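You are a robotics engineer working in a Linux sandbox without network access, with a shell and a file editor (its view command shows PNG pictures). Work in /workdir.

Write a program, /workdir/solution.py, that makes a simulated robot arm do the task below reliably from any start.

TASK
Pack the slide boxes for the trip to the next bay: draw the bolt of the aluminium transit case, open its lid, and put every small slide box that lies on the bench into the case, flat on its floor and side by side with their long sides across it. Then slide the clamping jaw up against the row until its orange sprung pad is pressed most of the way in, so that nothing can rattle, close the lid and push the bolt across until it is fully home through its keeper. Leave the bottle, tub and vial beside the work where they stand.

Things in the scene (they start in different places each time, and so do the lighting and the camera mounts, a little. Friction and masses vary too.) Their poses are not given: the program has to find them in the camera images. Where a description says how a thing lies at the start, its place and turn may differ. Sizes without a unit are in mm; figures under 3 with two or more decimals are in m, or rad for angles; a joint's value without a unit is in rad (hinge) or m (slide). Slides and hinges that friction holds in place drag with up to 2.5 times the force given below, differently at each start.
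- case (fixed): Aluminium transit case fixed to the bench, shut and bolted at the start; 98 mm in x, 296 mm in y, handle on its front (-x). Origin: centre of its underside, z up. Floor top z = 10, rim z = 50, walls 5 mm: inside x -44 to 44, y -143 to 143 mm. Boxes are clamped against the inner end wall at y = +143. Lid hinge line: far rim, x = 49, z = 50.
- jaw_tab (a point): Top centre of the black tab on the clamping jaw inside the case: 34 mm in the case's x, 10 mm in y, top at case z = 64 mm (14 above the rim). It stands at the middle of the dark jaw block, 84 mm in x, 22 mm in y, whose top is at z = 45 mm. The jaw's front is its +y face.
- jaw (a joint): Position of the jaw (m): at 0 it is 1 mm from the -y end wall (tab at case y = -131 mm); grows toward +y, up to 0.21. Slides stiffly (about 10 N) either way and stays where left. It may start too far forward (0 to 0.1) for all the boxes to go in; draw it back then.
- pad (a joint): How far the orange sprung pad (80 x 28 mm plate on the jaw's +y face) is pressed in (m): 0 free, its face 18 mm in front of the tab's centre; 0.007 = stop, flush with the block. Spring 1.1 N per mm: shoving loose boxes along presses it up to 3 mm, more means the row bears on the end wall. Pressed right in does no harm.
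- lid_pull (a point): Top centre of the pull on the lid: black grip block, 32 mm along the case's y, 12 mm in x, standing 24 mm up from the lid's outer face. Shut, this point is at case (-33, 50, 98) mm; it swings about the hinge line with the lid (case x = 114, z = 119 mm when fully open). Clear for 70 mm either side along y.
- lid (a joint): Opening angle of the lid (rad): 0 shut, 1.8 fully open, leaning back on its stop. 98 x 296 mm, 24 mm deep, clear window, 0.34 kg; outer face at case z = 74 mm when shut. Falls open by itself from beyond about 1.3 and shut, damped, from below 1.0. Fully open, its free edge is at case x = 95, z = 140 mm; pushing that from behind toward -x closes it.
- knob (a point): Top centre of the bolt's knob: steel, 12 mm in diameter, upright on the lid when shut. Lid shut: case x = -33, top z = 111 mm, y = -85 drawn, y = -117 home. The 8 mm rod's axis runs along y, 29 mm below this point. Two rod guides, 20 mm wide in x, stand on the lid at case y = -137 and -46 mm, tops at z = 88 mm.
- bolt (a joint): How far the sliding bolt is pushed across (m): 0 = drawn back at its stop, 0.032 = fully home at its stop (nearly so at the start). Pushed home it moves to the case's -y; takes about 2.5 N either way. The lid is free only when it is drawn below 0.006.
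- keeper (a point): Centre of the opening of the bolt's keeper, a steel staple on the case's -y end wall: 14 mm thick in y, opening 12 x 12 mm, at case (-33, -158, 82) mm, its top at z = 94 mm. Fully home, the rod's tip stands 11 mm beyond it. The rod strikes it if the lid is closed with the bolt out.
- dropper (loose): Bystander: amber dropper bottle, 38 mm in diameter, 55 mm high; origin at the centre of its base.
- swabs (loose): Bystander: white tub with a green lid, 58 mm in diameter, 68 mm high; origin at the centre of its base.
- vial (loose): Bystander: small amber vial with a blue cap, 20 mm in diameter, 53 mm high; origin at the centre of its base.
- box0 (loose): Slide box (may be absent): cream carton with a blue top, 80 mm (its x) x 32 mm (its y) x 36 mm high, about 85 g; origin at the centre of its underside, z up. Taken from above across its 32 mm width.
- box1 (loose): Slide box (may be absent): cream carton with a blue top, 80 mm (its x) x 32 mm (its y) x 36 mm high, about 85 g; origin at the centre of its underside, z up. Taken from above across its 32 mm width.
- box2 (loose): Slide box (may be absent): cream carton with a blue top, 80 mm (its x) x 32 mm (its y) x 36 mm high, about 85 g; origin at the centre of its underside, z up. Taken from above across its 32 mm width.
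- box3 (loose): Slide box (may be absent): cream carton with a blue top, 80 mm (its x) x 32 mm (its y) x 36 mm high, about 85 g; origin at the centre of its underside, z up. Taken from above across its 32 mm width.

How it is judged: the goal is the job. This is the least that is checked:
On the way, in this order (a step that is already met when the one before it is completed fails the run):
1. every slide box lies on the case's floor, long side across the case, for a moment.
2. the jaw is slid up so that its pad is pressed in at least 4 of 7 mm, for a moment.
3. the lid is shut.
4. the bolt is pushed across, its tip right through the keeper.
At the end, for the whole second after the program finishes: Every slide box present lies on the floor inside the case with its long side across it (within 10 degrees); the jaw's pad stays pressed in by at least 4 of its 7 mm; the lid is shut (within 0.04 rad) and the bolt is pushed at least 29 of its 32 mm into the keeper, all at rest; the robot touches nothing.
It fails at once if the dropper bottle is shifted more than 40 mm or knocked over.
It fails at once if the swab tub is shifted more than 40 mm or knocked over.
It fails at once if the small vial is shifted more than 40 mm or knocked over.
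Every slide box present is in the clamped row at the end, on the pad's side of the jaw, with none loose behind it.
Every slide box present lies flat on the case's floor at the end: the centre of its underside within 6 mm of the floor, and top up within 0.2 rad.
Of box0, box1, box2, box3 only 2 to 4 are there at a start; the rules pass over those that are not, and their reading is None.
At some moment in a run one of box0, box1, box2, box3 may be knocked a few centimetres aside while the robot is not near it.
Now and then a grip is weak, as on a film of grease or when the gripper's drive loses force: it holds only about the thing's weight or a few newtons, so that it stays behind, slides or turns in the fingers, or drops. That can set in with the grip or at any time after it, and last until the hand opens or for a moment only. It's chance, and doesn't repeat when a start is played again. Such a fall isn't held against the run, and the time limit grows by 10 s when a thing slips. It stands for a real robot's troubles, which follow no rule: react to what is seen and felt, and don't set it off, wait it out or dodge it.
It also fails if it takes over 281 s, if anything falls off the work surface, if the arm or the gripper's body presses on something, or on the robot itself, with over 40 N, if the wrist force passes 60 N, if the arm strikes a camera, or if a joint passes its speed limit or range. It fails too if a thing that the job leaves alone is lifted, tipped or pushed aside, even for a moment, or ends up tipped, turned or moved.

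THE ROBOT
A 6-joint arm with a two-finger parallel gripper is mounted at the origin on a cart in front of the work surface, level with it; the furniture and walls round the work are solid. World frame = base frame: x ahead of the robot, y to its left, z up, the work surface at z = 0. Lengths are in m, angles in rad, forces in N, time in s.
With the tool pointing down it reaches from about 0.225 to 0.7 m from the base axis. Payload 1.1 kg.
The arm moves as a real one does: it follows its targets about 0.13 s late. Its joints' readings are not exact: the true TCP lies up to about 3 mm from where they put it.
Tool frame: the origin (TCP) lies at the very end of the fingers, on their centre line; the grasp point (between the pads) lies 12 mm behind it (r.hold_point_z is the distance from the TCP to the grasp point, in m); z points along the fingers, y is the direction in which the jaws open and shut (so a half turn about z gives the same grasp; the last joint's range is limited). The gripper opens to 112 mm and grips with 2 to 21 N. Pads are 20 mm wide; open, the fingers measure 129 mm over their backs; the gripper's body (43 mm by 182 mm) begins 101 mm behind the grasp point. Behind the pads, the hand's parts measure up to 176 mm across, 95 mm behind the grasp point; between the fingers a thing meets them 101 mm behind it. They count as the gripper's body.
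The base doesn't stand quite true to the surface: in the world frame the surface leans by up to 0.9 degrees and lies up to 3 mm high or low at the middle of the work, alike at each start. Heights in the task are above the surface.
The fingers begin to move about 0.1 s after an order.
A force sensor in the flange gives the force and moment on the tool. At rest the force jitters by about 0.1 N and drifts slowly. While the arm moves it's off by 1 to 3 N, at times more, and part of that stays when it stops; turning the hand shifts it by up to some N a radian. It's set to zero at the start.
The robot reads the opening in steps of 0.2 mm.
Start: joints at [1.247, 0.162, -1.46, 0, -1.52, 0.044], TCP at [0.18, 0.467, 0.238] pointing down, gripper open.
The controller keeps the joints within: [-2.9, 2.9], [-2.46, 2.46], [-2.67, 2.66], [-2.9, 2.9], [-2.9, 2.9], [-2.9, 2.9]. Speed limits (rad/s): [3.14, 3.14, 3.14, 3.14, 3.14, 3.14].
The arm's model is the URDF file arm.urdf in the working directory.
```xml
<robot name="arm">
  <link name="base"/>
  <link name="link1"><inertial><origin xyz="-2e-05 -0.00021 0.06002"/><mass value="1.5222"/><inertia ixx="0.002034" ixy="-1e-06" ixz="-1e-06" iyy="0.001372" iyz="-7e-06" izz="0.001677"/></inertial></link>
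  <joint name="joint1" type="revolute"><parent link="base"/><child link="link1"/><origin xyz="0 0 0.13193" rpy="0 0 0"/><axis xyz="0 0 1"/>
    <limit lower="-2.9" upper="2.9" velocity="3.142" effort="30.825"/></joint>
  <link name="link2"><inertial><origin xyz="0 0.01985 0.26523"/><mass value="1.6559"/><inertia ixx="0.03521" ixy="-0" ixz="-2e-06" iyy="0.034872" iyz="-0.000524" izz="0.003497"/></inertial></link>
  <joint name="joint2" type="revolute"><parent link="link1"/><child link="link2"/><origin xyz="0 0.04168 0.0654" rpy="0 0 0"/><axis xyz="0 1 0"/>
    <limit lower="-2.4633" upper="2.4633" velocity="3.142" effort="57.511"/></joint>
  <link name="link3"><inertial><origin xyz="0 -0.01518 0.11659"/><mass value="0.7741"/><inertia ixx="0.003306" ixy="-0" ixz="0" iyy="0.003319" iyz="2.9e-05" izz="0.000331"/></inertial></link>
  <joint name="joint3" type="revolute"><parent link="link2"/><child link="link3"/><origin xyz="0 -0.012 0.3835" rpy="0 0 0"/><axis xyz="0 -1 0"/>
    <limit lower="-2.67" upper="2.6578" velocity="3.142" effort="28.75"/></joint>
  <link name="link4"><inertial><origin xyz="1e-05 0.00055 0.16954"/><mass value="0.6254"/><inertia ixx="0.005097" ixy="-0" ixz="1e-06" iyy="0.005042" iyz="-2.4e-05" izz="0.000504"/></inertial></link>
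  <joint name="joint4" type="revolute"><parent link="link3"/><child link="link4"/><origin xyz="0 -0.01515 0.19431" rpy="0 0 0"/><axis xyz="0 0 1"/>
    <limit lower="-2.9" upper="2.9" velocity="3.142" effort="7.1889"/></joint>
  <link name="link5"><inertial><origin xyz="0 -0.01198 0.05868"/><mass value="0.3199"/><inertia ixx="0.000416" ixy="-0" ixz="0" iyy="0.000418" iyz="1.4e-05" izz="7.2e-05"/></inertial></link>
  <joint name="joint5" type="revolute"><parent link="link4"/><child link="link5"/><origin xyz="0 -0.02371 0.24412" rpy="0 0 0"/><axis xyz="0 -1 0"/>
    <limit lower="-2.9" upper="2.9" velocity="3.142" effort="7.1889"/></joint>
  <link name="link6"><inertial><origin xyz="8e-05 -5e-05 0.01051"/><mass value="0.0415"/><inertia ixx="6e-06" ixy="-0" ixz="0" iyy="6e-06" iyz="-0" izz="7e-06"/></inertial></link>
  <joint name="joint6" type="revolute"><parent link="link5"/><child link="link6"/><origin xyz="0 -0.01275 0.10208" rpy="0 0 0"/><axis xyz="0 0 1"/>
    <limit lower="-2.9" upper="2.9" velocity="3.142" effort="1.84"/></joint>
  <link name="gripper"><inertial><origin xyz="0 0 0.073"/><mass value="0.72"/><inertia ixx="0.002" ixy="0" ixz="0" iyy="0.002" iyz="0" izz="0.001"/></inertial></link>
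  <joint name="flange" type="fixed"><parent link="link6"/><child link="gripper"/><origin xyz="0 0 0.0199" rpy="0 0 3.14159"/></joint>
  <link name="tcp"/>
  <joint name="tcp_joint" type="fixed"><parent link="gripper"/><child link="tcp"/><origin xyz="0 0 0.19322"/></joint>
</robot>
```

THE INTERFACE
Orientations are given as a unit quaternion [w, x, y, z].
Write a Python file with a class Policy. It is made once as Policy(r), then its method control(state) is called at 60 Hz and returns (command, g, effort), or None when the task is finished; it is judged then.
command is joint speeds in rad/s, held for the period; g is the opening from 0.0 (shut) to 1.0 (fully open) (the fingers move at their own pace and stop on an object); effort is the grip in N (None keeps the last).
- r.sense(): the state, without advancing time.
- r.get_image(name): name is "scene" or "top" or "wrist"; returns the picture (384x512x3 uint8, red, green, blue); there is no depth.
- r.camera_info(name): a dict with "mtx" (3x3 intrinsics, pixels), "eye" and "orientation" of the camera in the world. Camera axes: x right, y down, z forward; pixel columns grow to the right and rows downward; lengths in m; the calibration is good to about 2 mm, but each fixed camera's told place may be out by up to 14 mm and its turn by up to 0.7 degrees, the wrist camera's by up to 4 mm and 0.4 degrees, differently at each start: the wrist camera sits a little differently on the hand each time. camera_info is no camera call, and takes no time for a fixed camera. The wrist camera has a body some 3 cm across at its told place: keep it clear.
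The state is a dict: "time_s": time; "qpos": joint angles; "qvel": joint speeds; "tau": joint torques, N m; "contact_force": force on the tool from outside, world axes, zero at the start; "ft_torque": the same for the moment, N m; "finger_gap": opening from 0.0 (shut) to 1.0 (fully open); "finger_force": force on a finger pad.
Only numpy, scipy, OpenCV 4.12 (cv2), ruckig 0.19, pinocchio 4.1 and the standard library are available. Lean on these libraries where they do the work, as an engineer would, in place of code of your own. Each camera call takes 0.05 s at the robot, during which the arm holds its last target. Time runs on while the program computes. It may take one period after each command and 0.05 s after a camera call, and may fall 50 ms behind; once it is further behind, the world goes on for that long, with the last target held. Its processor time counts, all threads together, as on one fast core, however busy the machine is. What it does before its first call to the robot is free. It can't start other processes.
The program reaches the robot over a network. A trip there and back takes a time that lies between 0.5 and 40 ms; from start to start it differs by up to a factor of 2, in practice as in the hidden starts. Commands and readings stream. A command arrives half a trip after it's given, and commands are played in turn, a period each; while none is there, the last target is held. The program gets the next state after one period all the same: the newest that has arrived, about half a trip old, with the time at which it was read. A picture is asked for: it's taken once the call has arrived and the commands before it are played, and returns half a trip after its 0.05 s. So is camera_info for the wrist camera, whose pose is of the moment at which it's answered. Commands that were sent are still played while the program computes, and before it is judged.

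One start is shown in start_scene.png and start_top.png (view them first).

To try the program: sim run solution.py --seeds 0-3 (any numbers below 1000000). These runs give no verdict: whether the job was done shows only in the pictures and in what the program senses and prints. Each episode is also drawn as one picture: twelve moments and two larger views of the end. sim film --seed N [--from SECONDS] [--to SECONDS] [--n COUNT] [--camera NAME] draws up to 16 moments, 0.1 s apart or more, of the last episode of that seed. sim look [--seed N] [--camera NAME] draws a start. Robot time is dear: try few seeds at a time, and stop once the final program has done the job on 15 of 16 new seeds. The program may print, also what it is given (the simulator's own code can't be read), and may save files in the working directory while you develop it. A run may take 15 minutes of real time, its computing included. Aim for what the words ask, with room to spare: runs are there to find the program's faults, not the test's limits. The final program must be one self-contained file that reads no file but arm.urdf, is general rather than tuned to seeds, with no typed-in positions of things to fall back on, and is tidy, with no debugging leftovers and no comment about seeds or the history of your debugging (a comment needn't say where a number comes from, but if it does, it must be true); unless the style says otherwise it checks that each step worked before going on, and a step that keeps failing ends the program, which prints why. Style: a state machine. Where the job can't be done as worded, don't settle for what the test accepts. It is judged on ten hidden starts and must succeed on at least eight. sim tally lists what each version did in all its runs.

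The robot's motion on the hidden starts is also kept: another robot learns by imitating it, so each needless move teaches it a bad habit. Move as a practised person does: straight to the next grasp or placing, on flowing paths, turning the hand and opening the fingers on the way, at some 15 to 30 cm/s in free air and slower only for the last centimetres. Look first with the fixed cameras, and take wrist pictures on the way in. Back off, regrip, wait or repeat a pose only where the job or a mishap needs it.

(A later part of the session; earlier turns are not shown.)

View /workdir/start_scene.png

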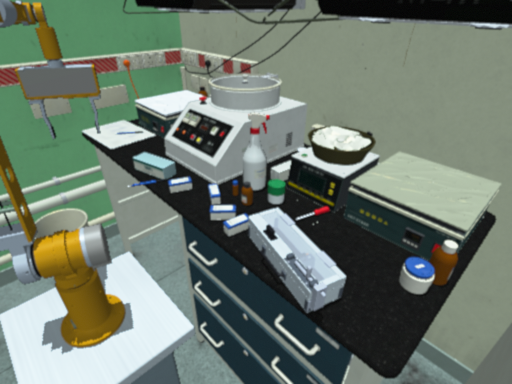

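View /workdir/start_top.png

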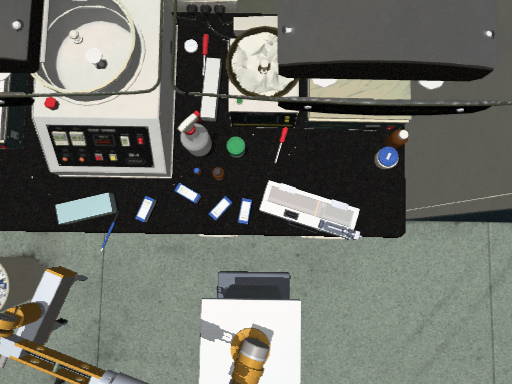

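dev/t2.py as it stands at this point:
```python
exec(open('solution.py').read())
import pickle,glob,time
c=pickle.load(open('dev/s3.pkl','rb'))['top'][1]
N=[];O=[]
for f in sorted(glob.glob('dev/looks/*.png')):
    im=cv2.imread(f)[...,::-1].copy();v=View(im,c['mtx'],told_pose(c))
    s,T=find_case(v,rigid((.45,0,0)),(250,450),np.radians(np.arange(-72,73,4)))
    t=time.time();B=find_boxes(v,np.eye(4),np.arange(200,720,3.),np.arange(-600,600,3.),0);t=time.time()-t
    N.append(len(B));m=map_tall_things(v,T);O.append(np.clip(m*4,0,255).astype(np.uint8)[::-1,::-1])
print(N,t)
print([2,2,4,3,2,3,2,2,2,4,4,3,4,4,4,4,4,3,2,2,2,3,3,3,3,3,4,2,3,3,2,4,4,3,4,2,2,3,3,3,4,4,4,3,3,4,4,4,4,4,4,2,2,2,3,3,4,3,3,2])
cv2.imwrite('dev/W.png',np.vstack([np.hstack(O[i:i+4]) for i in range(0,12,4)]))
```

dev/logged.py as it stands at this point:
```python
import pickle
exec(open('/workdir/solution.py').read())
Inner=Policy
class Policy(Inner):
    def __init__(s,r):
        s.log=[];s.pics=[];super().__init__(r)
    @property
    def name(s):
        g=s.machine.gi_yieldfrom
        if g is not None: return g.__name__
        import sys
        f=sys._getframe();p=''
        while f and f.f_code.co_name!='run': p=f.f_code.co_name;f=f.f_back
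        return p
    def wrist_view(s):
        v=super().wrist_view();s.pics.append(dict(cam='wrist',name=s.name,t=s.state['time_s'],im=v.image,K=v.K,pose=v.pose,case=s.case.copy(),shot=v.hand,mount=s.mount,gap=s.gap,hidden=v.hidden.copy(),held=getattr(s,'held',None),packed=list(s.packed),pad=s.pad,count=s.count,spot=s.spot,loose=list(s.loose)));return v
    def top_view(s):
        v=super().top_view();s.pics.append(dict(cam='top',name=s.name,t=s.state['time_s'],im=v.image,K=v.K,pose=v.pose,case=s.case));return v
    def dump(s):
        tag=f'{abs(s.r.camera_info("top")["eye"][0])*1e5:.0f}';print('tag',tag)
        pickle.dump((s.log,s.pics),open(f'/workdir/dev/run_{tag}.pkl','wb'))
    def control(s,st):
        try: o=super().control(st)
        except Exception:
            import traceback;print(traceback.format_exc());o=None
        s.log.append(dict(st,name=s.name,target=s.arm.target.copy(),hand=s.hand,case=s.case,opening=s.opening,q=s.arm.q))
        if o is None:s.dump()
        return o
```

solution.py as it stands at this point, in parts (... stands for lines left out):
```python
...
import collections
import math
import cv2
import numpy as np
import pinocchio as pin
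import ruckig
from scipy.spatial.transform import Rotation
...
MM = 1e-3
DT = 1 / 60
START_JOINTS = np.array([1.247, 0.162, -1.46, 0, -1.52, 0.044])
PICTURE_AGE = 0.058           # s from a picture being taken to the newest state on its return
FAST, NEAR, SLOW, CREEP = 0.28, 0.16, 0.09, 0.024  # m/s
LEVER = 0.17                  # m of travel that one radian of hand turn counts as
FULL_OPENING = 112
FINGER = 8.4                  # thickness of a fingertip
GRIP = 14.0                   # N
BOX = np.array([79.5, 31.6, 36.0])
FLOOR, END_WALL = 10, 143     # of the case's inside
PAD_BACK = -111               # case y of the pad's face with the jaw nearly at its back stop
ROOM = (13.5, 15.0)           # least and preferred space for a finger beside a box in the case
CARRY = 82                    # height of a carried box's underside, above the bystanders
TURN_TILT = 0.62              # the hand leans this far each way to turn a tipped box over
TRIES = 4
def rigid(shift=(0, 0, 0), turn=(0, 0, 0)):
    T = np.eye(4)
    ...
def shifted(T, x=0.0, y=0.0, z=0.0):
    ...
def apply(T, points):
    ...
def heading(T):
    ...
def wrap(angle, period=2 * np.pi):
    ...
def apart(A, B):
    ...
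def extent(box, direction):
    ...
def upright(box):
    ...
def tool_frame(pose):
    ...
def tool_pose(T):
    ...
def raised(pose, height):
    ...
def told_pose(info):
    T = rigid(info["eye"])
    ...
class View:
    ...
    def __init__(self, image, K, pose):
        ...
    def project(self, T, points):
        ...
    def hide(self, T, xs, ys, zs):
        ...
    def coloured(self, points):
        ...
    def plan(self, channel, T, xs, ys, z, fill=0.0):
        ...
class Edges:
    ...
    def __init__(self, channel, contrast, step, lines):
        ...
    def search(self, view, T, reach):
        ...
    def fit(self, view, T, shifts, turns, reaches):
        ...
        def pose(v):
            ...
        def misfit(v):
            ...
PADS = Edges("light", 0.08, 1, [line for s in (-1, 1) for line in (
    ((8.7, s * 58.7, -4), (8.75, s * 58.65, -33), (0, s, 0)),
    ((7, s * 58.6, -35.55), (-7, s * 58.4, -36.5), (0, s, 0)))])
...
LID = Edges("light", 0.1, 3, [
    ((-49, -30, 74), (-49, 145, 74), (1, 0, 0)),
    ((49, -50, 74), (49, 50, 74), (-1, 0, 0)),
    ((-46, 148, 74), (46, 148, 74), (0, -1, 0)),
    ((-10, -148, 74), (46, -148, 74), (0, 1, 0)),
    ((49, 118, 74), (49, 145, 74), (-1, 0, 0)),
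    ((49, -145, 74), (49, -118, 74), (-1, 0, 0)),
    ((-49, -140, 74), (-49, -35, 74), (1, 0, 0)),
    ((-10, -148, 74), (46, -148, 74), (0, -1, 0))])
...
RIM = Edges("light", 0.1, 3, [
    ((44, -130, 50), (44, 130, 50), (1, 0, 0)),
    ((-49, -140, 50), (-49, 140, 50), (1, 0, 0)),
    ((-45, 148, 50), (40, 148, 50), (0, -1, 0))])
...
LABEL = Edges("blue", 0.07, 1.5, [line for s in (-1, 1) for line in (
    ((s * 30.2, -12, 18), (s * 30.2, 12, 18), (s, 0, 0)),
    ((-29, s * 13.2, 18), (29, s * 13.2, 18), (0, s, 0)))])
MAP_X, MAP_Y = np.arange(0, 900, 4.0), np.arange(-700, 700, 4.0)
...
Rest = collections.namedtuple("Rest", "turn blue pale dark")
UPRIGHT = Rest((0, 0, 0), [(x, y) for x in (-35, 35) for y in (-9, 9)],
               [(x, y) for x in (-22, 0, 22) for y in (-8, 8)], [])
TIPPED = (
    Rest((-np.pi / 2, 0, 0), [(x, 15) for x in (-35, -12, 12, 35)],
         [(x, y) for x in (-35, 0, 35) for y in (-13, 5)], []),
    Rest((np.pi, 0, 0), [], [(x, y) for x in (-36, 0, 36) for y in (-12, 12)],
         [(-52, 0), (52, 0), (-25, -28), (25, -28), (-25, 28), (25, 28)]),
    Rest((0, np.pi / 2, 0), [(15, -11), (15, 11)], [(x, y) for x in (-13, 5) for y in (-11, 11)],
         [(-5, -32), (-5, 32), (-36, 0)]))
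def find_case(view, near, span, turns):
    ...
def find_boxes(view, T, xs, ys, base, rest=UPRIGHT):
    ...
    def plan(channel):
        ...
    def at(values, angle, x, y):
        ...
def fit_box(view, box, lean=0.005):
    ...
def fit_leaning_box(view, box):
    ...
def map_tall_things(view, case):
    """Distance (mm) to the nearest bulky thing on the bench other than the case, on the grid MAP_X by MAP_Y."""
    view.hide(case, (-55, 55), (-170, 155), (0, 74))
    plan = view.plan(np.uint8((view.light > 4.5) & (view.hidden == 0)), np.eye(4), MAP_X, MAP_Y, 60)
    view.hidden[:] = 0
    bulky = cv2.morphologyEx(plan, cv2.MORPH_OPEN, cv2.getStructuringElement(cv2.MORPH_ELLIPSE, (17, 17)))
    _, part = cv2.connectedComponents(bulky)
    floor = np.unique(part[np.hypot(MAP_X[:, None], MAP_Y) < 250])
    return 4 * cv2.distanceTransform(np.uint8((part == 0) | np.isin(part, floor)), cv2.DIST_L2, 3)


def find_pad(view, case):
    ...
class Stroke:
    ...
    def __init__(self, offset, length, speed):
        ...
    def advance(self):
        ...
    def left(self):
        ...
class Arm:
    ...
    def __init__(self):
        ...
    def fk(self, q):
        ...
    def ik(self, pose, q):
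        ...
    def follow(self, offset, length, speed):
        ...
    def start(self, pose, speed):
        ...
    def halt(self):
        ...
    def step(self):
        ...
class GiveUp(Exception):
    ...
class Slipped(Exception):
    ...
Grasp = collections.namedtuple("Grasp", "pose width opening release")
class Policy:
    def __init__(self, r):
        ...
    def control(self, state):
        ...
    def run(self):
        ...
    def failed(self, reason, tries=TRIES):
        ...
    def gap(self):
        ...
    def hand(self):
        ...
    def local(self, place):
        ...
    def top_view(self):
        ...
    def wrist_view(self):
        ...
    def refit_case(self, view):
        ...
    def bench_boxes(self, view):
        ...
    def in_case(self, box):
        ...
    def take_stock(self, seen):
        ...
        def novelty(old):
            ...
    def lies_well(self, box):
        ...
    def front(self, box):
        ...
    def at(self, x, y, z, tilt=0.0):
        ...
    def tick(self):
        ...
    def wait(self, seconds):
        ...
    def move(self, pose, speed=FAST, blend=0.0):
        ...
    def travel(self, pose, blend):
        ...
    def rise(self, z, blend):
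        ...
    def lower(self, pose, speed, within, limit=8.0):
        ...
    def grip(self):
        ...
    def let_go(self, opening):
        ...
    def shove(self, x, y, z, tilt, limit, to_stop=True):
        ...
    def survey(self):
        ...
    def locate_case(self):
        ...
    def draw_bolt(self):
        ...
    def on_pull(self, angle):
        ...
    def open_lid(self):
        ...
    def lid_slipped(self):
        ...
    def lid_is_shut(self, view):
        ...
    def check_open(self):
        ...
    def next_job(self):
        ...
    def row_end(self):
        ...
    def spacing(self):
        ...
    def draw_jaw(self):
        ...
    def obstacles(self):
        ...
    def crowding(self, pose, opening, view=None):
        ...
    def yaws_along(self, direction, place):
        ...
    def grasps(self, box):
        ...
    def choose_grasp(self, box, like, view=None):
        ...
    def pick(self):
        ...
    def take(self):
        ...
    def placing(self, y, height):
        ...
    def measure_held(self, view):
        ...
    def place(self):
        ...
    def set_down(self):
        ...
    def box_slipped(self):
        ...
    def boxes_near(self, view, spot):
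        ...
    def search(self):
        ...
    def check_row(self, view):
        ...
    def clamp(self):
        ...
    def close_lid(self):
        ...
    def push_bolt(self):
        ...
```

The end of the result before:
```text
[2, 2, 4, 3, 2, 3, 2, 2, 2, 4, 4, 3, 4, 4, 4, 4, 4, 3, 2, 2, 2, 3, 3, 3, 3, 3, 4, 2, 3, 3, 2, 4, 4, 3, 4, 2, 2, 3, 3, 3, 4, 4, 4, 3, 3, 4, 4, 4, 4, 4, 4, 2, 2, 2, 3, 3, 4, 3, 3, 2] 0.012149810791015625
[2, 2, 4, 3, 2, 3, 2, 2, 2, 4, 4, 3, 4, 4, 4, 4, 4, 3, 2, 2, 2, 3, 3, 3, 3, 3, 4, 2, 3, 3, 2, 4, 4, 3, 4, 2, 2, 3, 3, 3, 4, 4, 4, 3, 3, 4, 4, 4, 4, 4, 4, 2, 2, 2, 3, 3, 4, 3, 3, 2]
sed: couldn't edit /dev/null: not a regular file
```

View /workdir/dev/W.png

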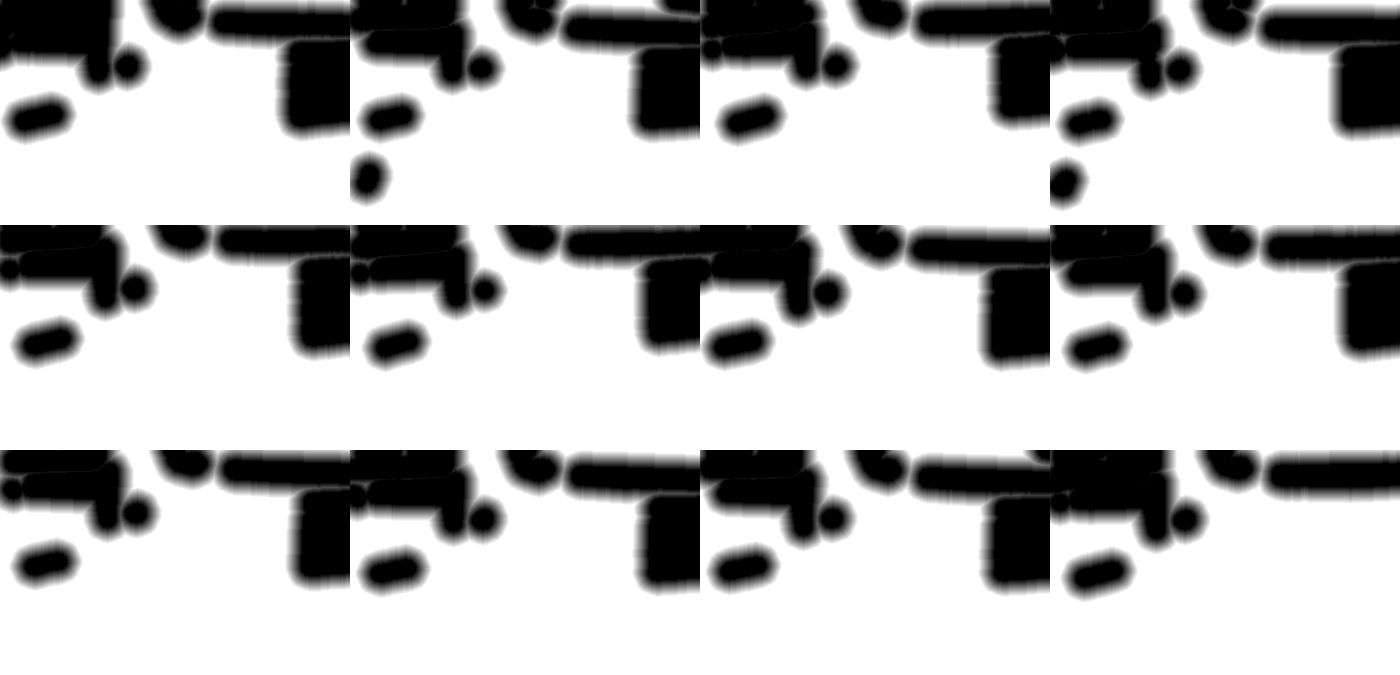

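```bash
cd /workdir; sed -i 's/MORPH_ELLIPSE, (17, 17)/MORPH_ELLIPSE, (19, 19)/' solution.py; python3 dev/t2.py >/dev/null; cp dev/W.png dev/A.png; sim run dev/logged.py --seeds 109,132,117,101 2>&1 | cut -c1-170
```

View /workdir/dev/A.png

```text
seed 109: ran (45.38 s, 0.06 s of it while the program computed)
  peaks (forces smoothed over 0.04 s; joint_speed as a share of its limit): {'wrist_N': 27.63, 'joint_speed': 0.55}
  printed:
       0.0 s  survey
       pads [1. 1. 1. 1.] case 1.379420518875122
       0.0 s  locate_case
       lid [1. 1. 1. 1. 1. 1. 1. 0.] [[0.9102, 0.4142, -0.0017, 0.4389], [-0.4142, 0.9102, 0.0063, -0.1763], [0.0042, -0.0051, 1.0, -0.0027]]
       2.9 s  draw_bolt
       shove -0.9 9.4
       5.4 s  open_lid
       8.6 s  check_open
       pad (np.float64(-22.5), 12.0)
       8.9 s  draw_jaw
       shove 2.7 13.9
       pad (np.float64(-71.5), 8.5) -63.400000000000006
      11.9 s  pick
       grasp 0.17 [ 0.461  0.027  0.008 -0.262  0.   ] (np.float64(31.6), np.float64(44.6), None) 0
       box [0.4615 0.0291 0.013 ] [ 0.5  2.1 -2.3]
       grasp 0.02 [ 0.462  0.029  0.006 -0.284  0.   ] (np.float64(31.6), np.float64(44.6), None) 0.0
      13.5 s  take
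      14.7 s  place
       held [-1.  -0.1 -0.1] [-0.    -0.    -0.006] [1. 1. 1. 1.]
       rim [0.9 0.2 0.1] [1. 1. 1.]
      16.9 s  pick
       grasp 0.49 [ 0.401  0.12   0.008 -0.916  0.   ] (np.float64(31.6), np.float64(44.6), None) 0
       box [0.4024 0.1234 0.0117] [ 1.4  3.4 -3.7]
       grasp 0.06 [ 0.402  0.123  0.005 -0.855 -0.   ] (np.float64(31.6), np.float64(44.6), None) 0.0
      18.3 s  take
      19.5 s  place
       held [-1.5 -0.2 -0.3] [ 0.    -0.001 -0.003] [1. 1. 1. 1.]
       rim [-0.5 -0.2 -0.1] [1. 1. 1.]
      22.2 s  pick
       grasp 0.04 [ 0.491  0.18   0.008 -0.393  0.   ] (np.float64(31.6), np.float64(44.6), None) 0
       box [0.4927 0.1824 0.0113] [ 1.7  2.4 -4.1]
       grasp 0.0 [ 0.493  0.182  0.004 -0.391  0.   ] (np.float64(31.6), np.float64(44.6), None) 0.0
      23.9 s  take
      25.1 s  place
       held [-1.  -0.2  0.1] [ 0.     0.    -0.003] [1. 1. 1. 1.]
       rim [ 0.1  0.  -0.3] [1. 1. 1.]
      28.1 s  pick
       grasp 0.04 [ 0.428  0.279  0.008 -0.393  0.   ] (np.float64(31.6), np.float64(44.6), None) 0
       box [0.4303 0.2832 0.0095] [ 2.3  4.2 -5.5]
       grasp 0.04 [ 0.43   0.283  0.003 -0.357  0.   ] (np.float64(31.6), np.float64(44.6), None) 0.0
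      30.4 s  take
      31.5 s  place
       held [-0.8 -0.1  0.5] [-0.    -0.    -0.005] [1. 1. 1. 1.]
       rim [-0.4 -0.  -0.3] [1. 1. 0.]
      35.1 s  clamp
       row (array([  0. , 112.8,  25.7]), 0.004)
       row (array([ 0.2, 66. , 26.1]), 0.0)
       row (array([ 0.3, 19.4, 26.2]), -0.002)
       row (array([  0.1, -27.6,  26.6]), 0.002)
       pad (np.float64(-71.0), 11.5) -71.5
       shove -1.3 24.7
       pad None
       row (array([  0.8, 127.7,  25.1]), 0.008)
       row (array([ 0.9, 96.1, 25.4]), 0.005)
       row (array([ 1.1, 64.5, 25.5]), 0.004)
       row (array([ 0.9, 32.8, 25.7]), 0.002)
      39.1 s  close_lid
       shut [ 0.2 -1.2 -0.2] [1.   1.   0.   1.   0.   1.   0.89 0.05]
      41.7 s  push_bolt
       shove 0.2 9.8
    Done: the boxes are clamped and the case is shut and bolted.
    tag 35341
seed 132: ran (56.61 s, 0.09 s of it while the program computed)
  peaks (forces smoothed over 0.04 s; joint_speed as a share of its limit): {'wrist_N': 29.16, 'joint_speed': 0.54}
  printed:
       0.0 s  survey
       pads [1. 1. 1. 1.] case 1.5201715230941772
       0.0 s  locate_case
       lid [1.   1.   0.97 1.   0.4  0.9  1.   0.  ] [[0.9586, 0.2846, -0.0015, 0.432], [-0.2846, 0.9586, -0.0102, -0.1807], [-0.0015, 0.0102, 0.9999, 0.0021]]
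       2.9 s  draw_bolt
       shove -3.8 10.2
       5.6 s  open_lid
       8.8 s  check_open
       pad (np.float64(-72.5), 16.0)
       9.1 s  pick
       grasp 1.22 [ 0.53   0.024  0.014  0.131 -0.4  ] (np.float64(31.6), np.float64(44.6), None) 0
       box [0.5246 0.0278 0.0166] [-2.4  3.8 -3.4]
       grasp 0.04 [ 0.527  0.028  0.01   0.095 -0.4  ] (np.float64(31.6), np.float64(44.6), None) 0.0
      10.7 s  take
      11.9 s  place
       held [-0.4 -0.  -2.8] [ 0.    -0.     0.001] [1. 1. 1. 1.]
       rim [-1.8  1.9 -0. ] [1. 0. 1.]
      14.3 s  pick
       grasp 1.33 [0.431 0.12  0.013 1.047 0.   ] (np.float64(31.6), np.float64(44.6), None) 0
       box [0.4293 0.125  0.0163] [-1.7  5.  -3.8]
       grasp 0.04 [4.290e-01 1.250e-01 9.000e-03 1.085e+00 1.000e-03] (np.float64(31.6), np.float64(44.6), None) 0.0
      15.7 s  take
      16.9 s  place
       held [-0.7  0.  -3.3] [ 0.     0.002 -0.003] [1. 1. 1. 1.]
       rim [ 1.1 -1.7 -0. ] [1. 0. 1.]
      19.6 s  pick
       grasp 0.94 [0.455 0.234 0.013 0.654 0.   ] (np.float64(31.6), np.float64(44.6), None) 0
       box [0.4539 0.2383 0.0131] [-1.1  4.3 -6.9]
       grasp 0.05 [ 0.454  0.238  0.006  0.701 -0.001] (np.float64(31.6), np.float64(44.6), None) 0.0
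      21.5 s  take
              the grip on a box is weak
      23.3 s  take
      24.0 s  place
       held [ 3.2 -0.  -1.5] [ 0.     0.003 -0.003] [1. 1. 1. 1.]
       rim [-0.2 -1.6 -0.1] [1. 0. 1.]
      27.3 s  pick
       grasp 0.81 [0.416 0.363 0.013 0.524 0.   ] (np.float64(31.6), np.float64(44.6), None) 0
       box [0.4161 0.3707 0.013 ] [ 0.1  7.7 -6.9]
       grasp 0.04 [ 0.416  0.371  0.006  0.492 -0.002] (np.float64(31.6), np.float64(44.6), None) 0.0
      29.8 s  take
      31.0 s  place
       held [-1.1 -0.  -3.2] [ 0.     0.002 -0.001] [1. 1. 1. 1.]
       rim [-0.3  0.  -0.1] [1. 0. 0.]
      34.7 s  clamp
       row (array([ -2.2, 114.9,  23.2]), 0.008)
       row (array([-1. , 67.1, 23.7]), -0.007)
       row (array([-0.4, 18.3, 24.8]), 0.001)
       row (array([ -0. , -28.9,  26.9]), 0.004)
       pad (np.float64(-73.0), 13.0) -72.5
       shove -4.9 25.0
       pad None
       row (array([ -2. , 130. ,  25.6]), 0.001)
       row (array([-0.9, 98.9, 26. ]), 0.003)
       row (array([-0.3, 67.8, 25.4]), 0.003)
       row (array([-0.4, 36.4, 25.2]), 0.002)
      38.9 s  close_lid
       shut [ 0.6  0.9 -0.7] [1.   0.   0.   0.05 0.   0.1  0.93 0.05]
       shut [ 0.5  0.5 -0.7] [1.   0.   0.   0.   0.   0.   0.96 0.11]
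       shut [ 0.5  1.3 -0.9] [1.   0.   0.   0.   0.   0.4  0.96 0.05]
       shut [ 0.4  1.5 -0.9] [1.   0.   0.   0.05 0.   0.   0.96 0.05]
       shut [ 0.6  0.5 -0.7] [1.   0.   0.   0.   0.   0.   0.96 0.11]
       shut [ 0.6  0.2 -0.7] [1.   0.   0.   0.   0.   0.   0.96 0.05]
              the lid did not shut
      42.9 s  close_lid
       shut [ 0.6  0.4 -0.8] [1.   0.   0.   0.   0.   0.1  0.96 0.05]
       shut [ 0.4  0.3 -0.8] [1.   0.   0.   0.   0.   0.2  1.   0.05]
       shut [ 0.6  0.9 -0.9] [1.   0.   0.   0.   0.   0.5  0.96 0.11]
       shut [ 0.4  1.4 -0.8] [1.   0.   0.   0.   0.   0.5  0.96 0.05]
       shut [ 0.6  1.  -0.8] [1.   0.   0.   0.   0.   0.   0.96 0.11]
       shut [ 0.6  1.3 -0.9] [1.   0.   0.   0.   0.   0.   0.92 0.  ]
              the lid did not shut
      47.0 s  close_lid
       shut [ 0.6  1.  -0.8] [1.   0.   0.   0.   0.   0.3  0.96 0.05]
       shut [ 0.4  1.4 -0.9] [1.   0.   0.   0.   0.   0.3  0.96 0.05]
       shut [ 0.6  0.9 -0.9] [1.   0.   0.   0.05 0.   0.2  0.96 0.16]
       shut [ 0.4  1.4 -0.8] [1.   0.   0.   0.   0.   0.5  0.96 0.05]
       shut [ 0.7  0.4 -0.6] [1.   0.   0.   0.   0.   0.   0.96 0.11]
       shut [ 0.6  0.8 -0.8] [1.   0.   0.   0.   0.   0.   0.96 0.11]
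              the lid did not shut
      51.1 s  close_lid
       shut [ 0.5  1.  -0.9] [1.   0.   0.   0.   0.   0.1  0.96 0.05]
       shut [ 0.5  1.3 -0.9] [1.  0.  0.  0.  0.  0.4 1.  0. ]
       shut [ 0.6  0.4 -0.9] [1.   0.   0.   0.   0.   0.   0.96 0.11]
       shut [ 0.5  0.5 -0.8] [1.   0.   0.   0.   0.   0.   0.96 0.11]
       shut [ 0.7  0.2 -0.6] [1.   0.   0.   0.   0.   0.   0.96 0.05]
       shut [ 0.6  0.7 -0.8] [1.   0.   0.   0.   0.   0.   0.96 0.16]
    Giving up: the lid did not shut (4 times).
    tag 37066
seed 117: ran (38.65 s, 0.06 s of it while the program computed)
  peaks (forces smoothed over 0.04 s; joint_speed as a share of its limit): {'wrist_N': 27.02, 'joint_speed': 0.56}
  printed:
       0.0 s  survey
       pads [1. 1. 1. 1.] case 1.4372823238372803
       0.0 s  locate_case
       lid [1. 1. 1. 1. 1. 1. 1. 0.] [[0.9123, 0.4095, -0.0001, 0.4456], [-0.4095, 0.9123, 0.0061, -0.2255], [0.0026, -0.0055, 1.0, -0.0018]]
       3.0 s  draw_bolt
       shove -1.9 9.6
       5.6 s  open_lid
       8.8 s  check_open
       pad (np.float64(-23.0), 12.0)
       9.1 s  pick
       grasp 1.48 [ 0.552  0.112  0.009  0.654 -0.2  ] (np.float64(31.6), np.float64(44.6), None) 0
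       box [0.5476 0.115  0.0134] [-3.4  4.  -2.9]
       grasp 0.03 [ 0.549  0.116  0.006  0.687 -0.2  ] (np.float64(31.6), np.float64(44.6), None) 0.0
      11.0 s  take
      12.2 s  place
       held [ 0.2  0.1 -0.1] [ 0.     0.001 -0.002] [1. 1. 1. 1.]
       rim [ 0.5  1.1 -0.1] [1. 1. 1.]
      14.9 s  pick
       grasp 1.21 [0.41  0.219 0.009 0.785 0.   ] (np.float64(31.6), np.float64(44.6), None) 0
       box [0.4062 0.2207 0.0149] [-3.8  1.7 -1.2]
       grasp 0.01 [ 0.406  0.221  0.008  0.772 -0.   ] (np.float64(31.6), np.float64(44.6), None) 0.0
      16.8 s  take
      17.9 s  place
       held [-0.8  0.  -3.5] [ 0.     0.002 -0.003] [1. 1. 1. 1.]
       rim [-0.6  0.1 -0.2] [1. 1. 1.]
      21.0 s  pick
       grasp 0.1 [ 0.461  0.342  0.009 -0.524  0.   ] (np.float64(31.6), np.float64(44.6), None) 0
       box [0.4575 0.3442 0.0108] [-3.5  2.2 -5.2]
       grasp 0.09 [ 0.457  0.344  0.004 -0.615 -0.   ] (np.float64(31.6), np.float64(44.6), None) 0.0
      23.5 s  take
      24.6 s  place
       held [-1.2 -0.1 -1.2] [ 0.    -0.    -0.003] [1. 1. 1. 1.]
       rim [-0.4  0.1 -0.4] [1. 1. 1.]
      28.4 s  clamp
       row (array([  1.4, 113.7,  26.3]), 0.0)
       row (array([ 0.9, 66.9, 26.6]), 0.003)
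       row (array([ 0.5, 20.4, 27.4]), 0.001)
       pad (np.float64(-22.0), 9.0) -23.0
       shove -1.1 24.5
       pad None
       row (array([  1.6, 127.5,  25.2]), 0.006)
       row (array([ 1.1, 95.8, 25.8]), 0.003)
       row (array([ 0.6, 64.2, 25.9]), 0.002)
      32.3 s  close_lid
       shut [-0.2 -1.1 -0.4] [1.   1.   0.   1.   0.   1.   0.88 0.  ]
      35.0 s  push_bolt
       shove 0.2 10.1
    Done: the boxes are clamped and the case is shut and bolted.
    tag 38277
seed 101: ran (31.97 s, 0.06 s of it while the program computed)
  peaks (forces smoothed over 0.04 s; joint_speed as a share of its limit): {'wrist_N': 27.51, 'joint_speed': 0.63}
  printed:
       0.0 s  survey
       pads [1. 1. 1. 1.] case 1.4829065799713135
       0.0 s  locate_case
       lid [1. 1. 1. 1. 1. 1. 1. 0.] [[0.9369, 0.3497, -0.002, 0.4463], [-0.3497, 0.9368, 0.0066, -0.2091], [0.0041, -0.0055, 1.0, -0.002]]
       3.0 s  draw_bolt
       shove -0.2 9.7
       5.5 s  open_lid
       8.8 s  check_open
       pad (np.float64(-68.0), 16.0)
       9.1 s  pick
       grasp 1.21 [ 0.563  0.069  0.009 -1.571  0.   ] (np.float64(31.6), np.float64(44.6), None) 0
       box [0.5651 0.0711 0.0149] [ 2.1  2.1 -1. ]
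       grasp 0.05 [ 0.565  0.071  0.008 -1.617 -0.002] (np.float64(31.6), np.float64(44.6), None) 0.0
      10.8 s  take
      12.0 s  place
       held [-1.  -0.2 -1.9] [0.    0.001 0.   ] [1. 1. 1. 1.]
       rim [ 2.1 -0.8 -0.1] [1. 1. 1.]
      14.7 s  pick
       grasp 0.75 [0.437 0.195 0.009 0.393 0.   ] (np.float64(31.6), np.float64(44.6), None) 0
       box [0.4379 0.1975 0.0131] [ 0.9  2.5 -2.8]
       grasp 0.07 [0.438 0.198 0.006 0.326 0.001] (np.float64(31.6), np.float64(44.6), None) 0.0
      16.4 s  take
      17.6 s  place
       held [-0.6  0.1 -1.6] [0.    0.002 0.002] [1. 1. 1. 1.]
       rim [-0.5 -0.2 -0.2] [1. 1. 1.]
      20.6 s  clamp
       row (array([ -0.3, 115. ,  26.7]), -0.003)
       row (array([-0.6, 67.5, 27.1]), -0.001)
       pad (np.float64(-64.0), 12.5) -68.0
       shove -1.2 24.5
       pad None
       row (array([  0.4, 127.6,  25.7]), 0.004)
       row (array([ 0.1, 96.1, 25.2]), 0.004)
      25.6 s  close_lid
       shut [-1.  -0.4 -0.4] [1.   1.   0.   0.95 0.   1.   0.62 0.  ]
      28.3 s  push_bolt
       shove 0.5 11.4
    Done: the boxes are clamped and the case is shut and bolted.
    tag 35029
seed 101 drawn, picture: /workdir/pics/film_20_101.png
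seed 109 drawn, picture: /workdir/pics/film_20_109.png
seed 117 drawn, picture: /workdir/pics/film_20_117.png
seed 132 drawn, picture: /workdir/pics/film_20_132.png
4 run
```

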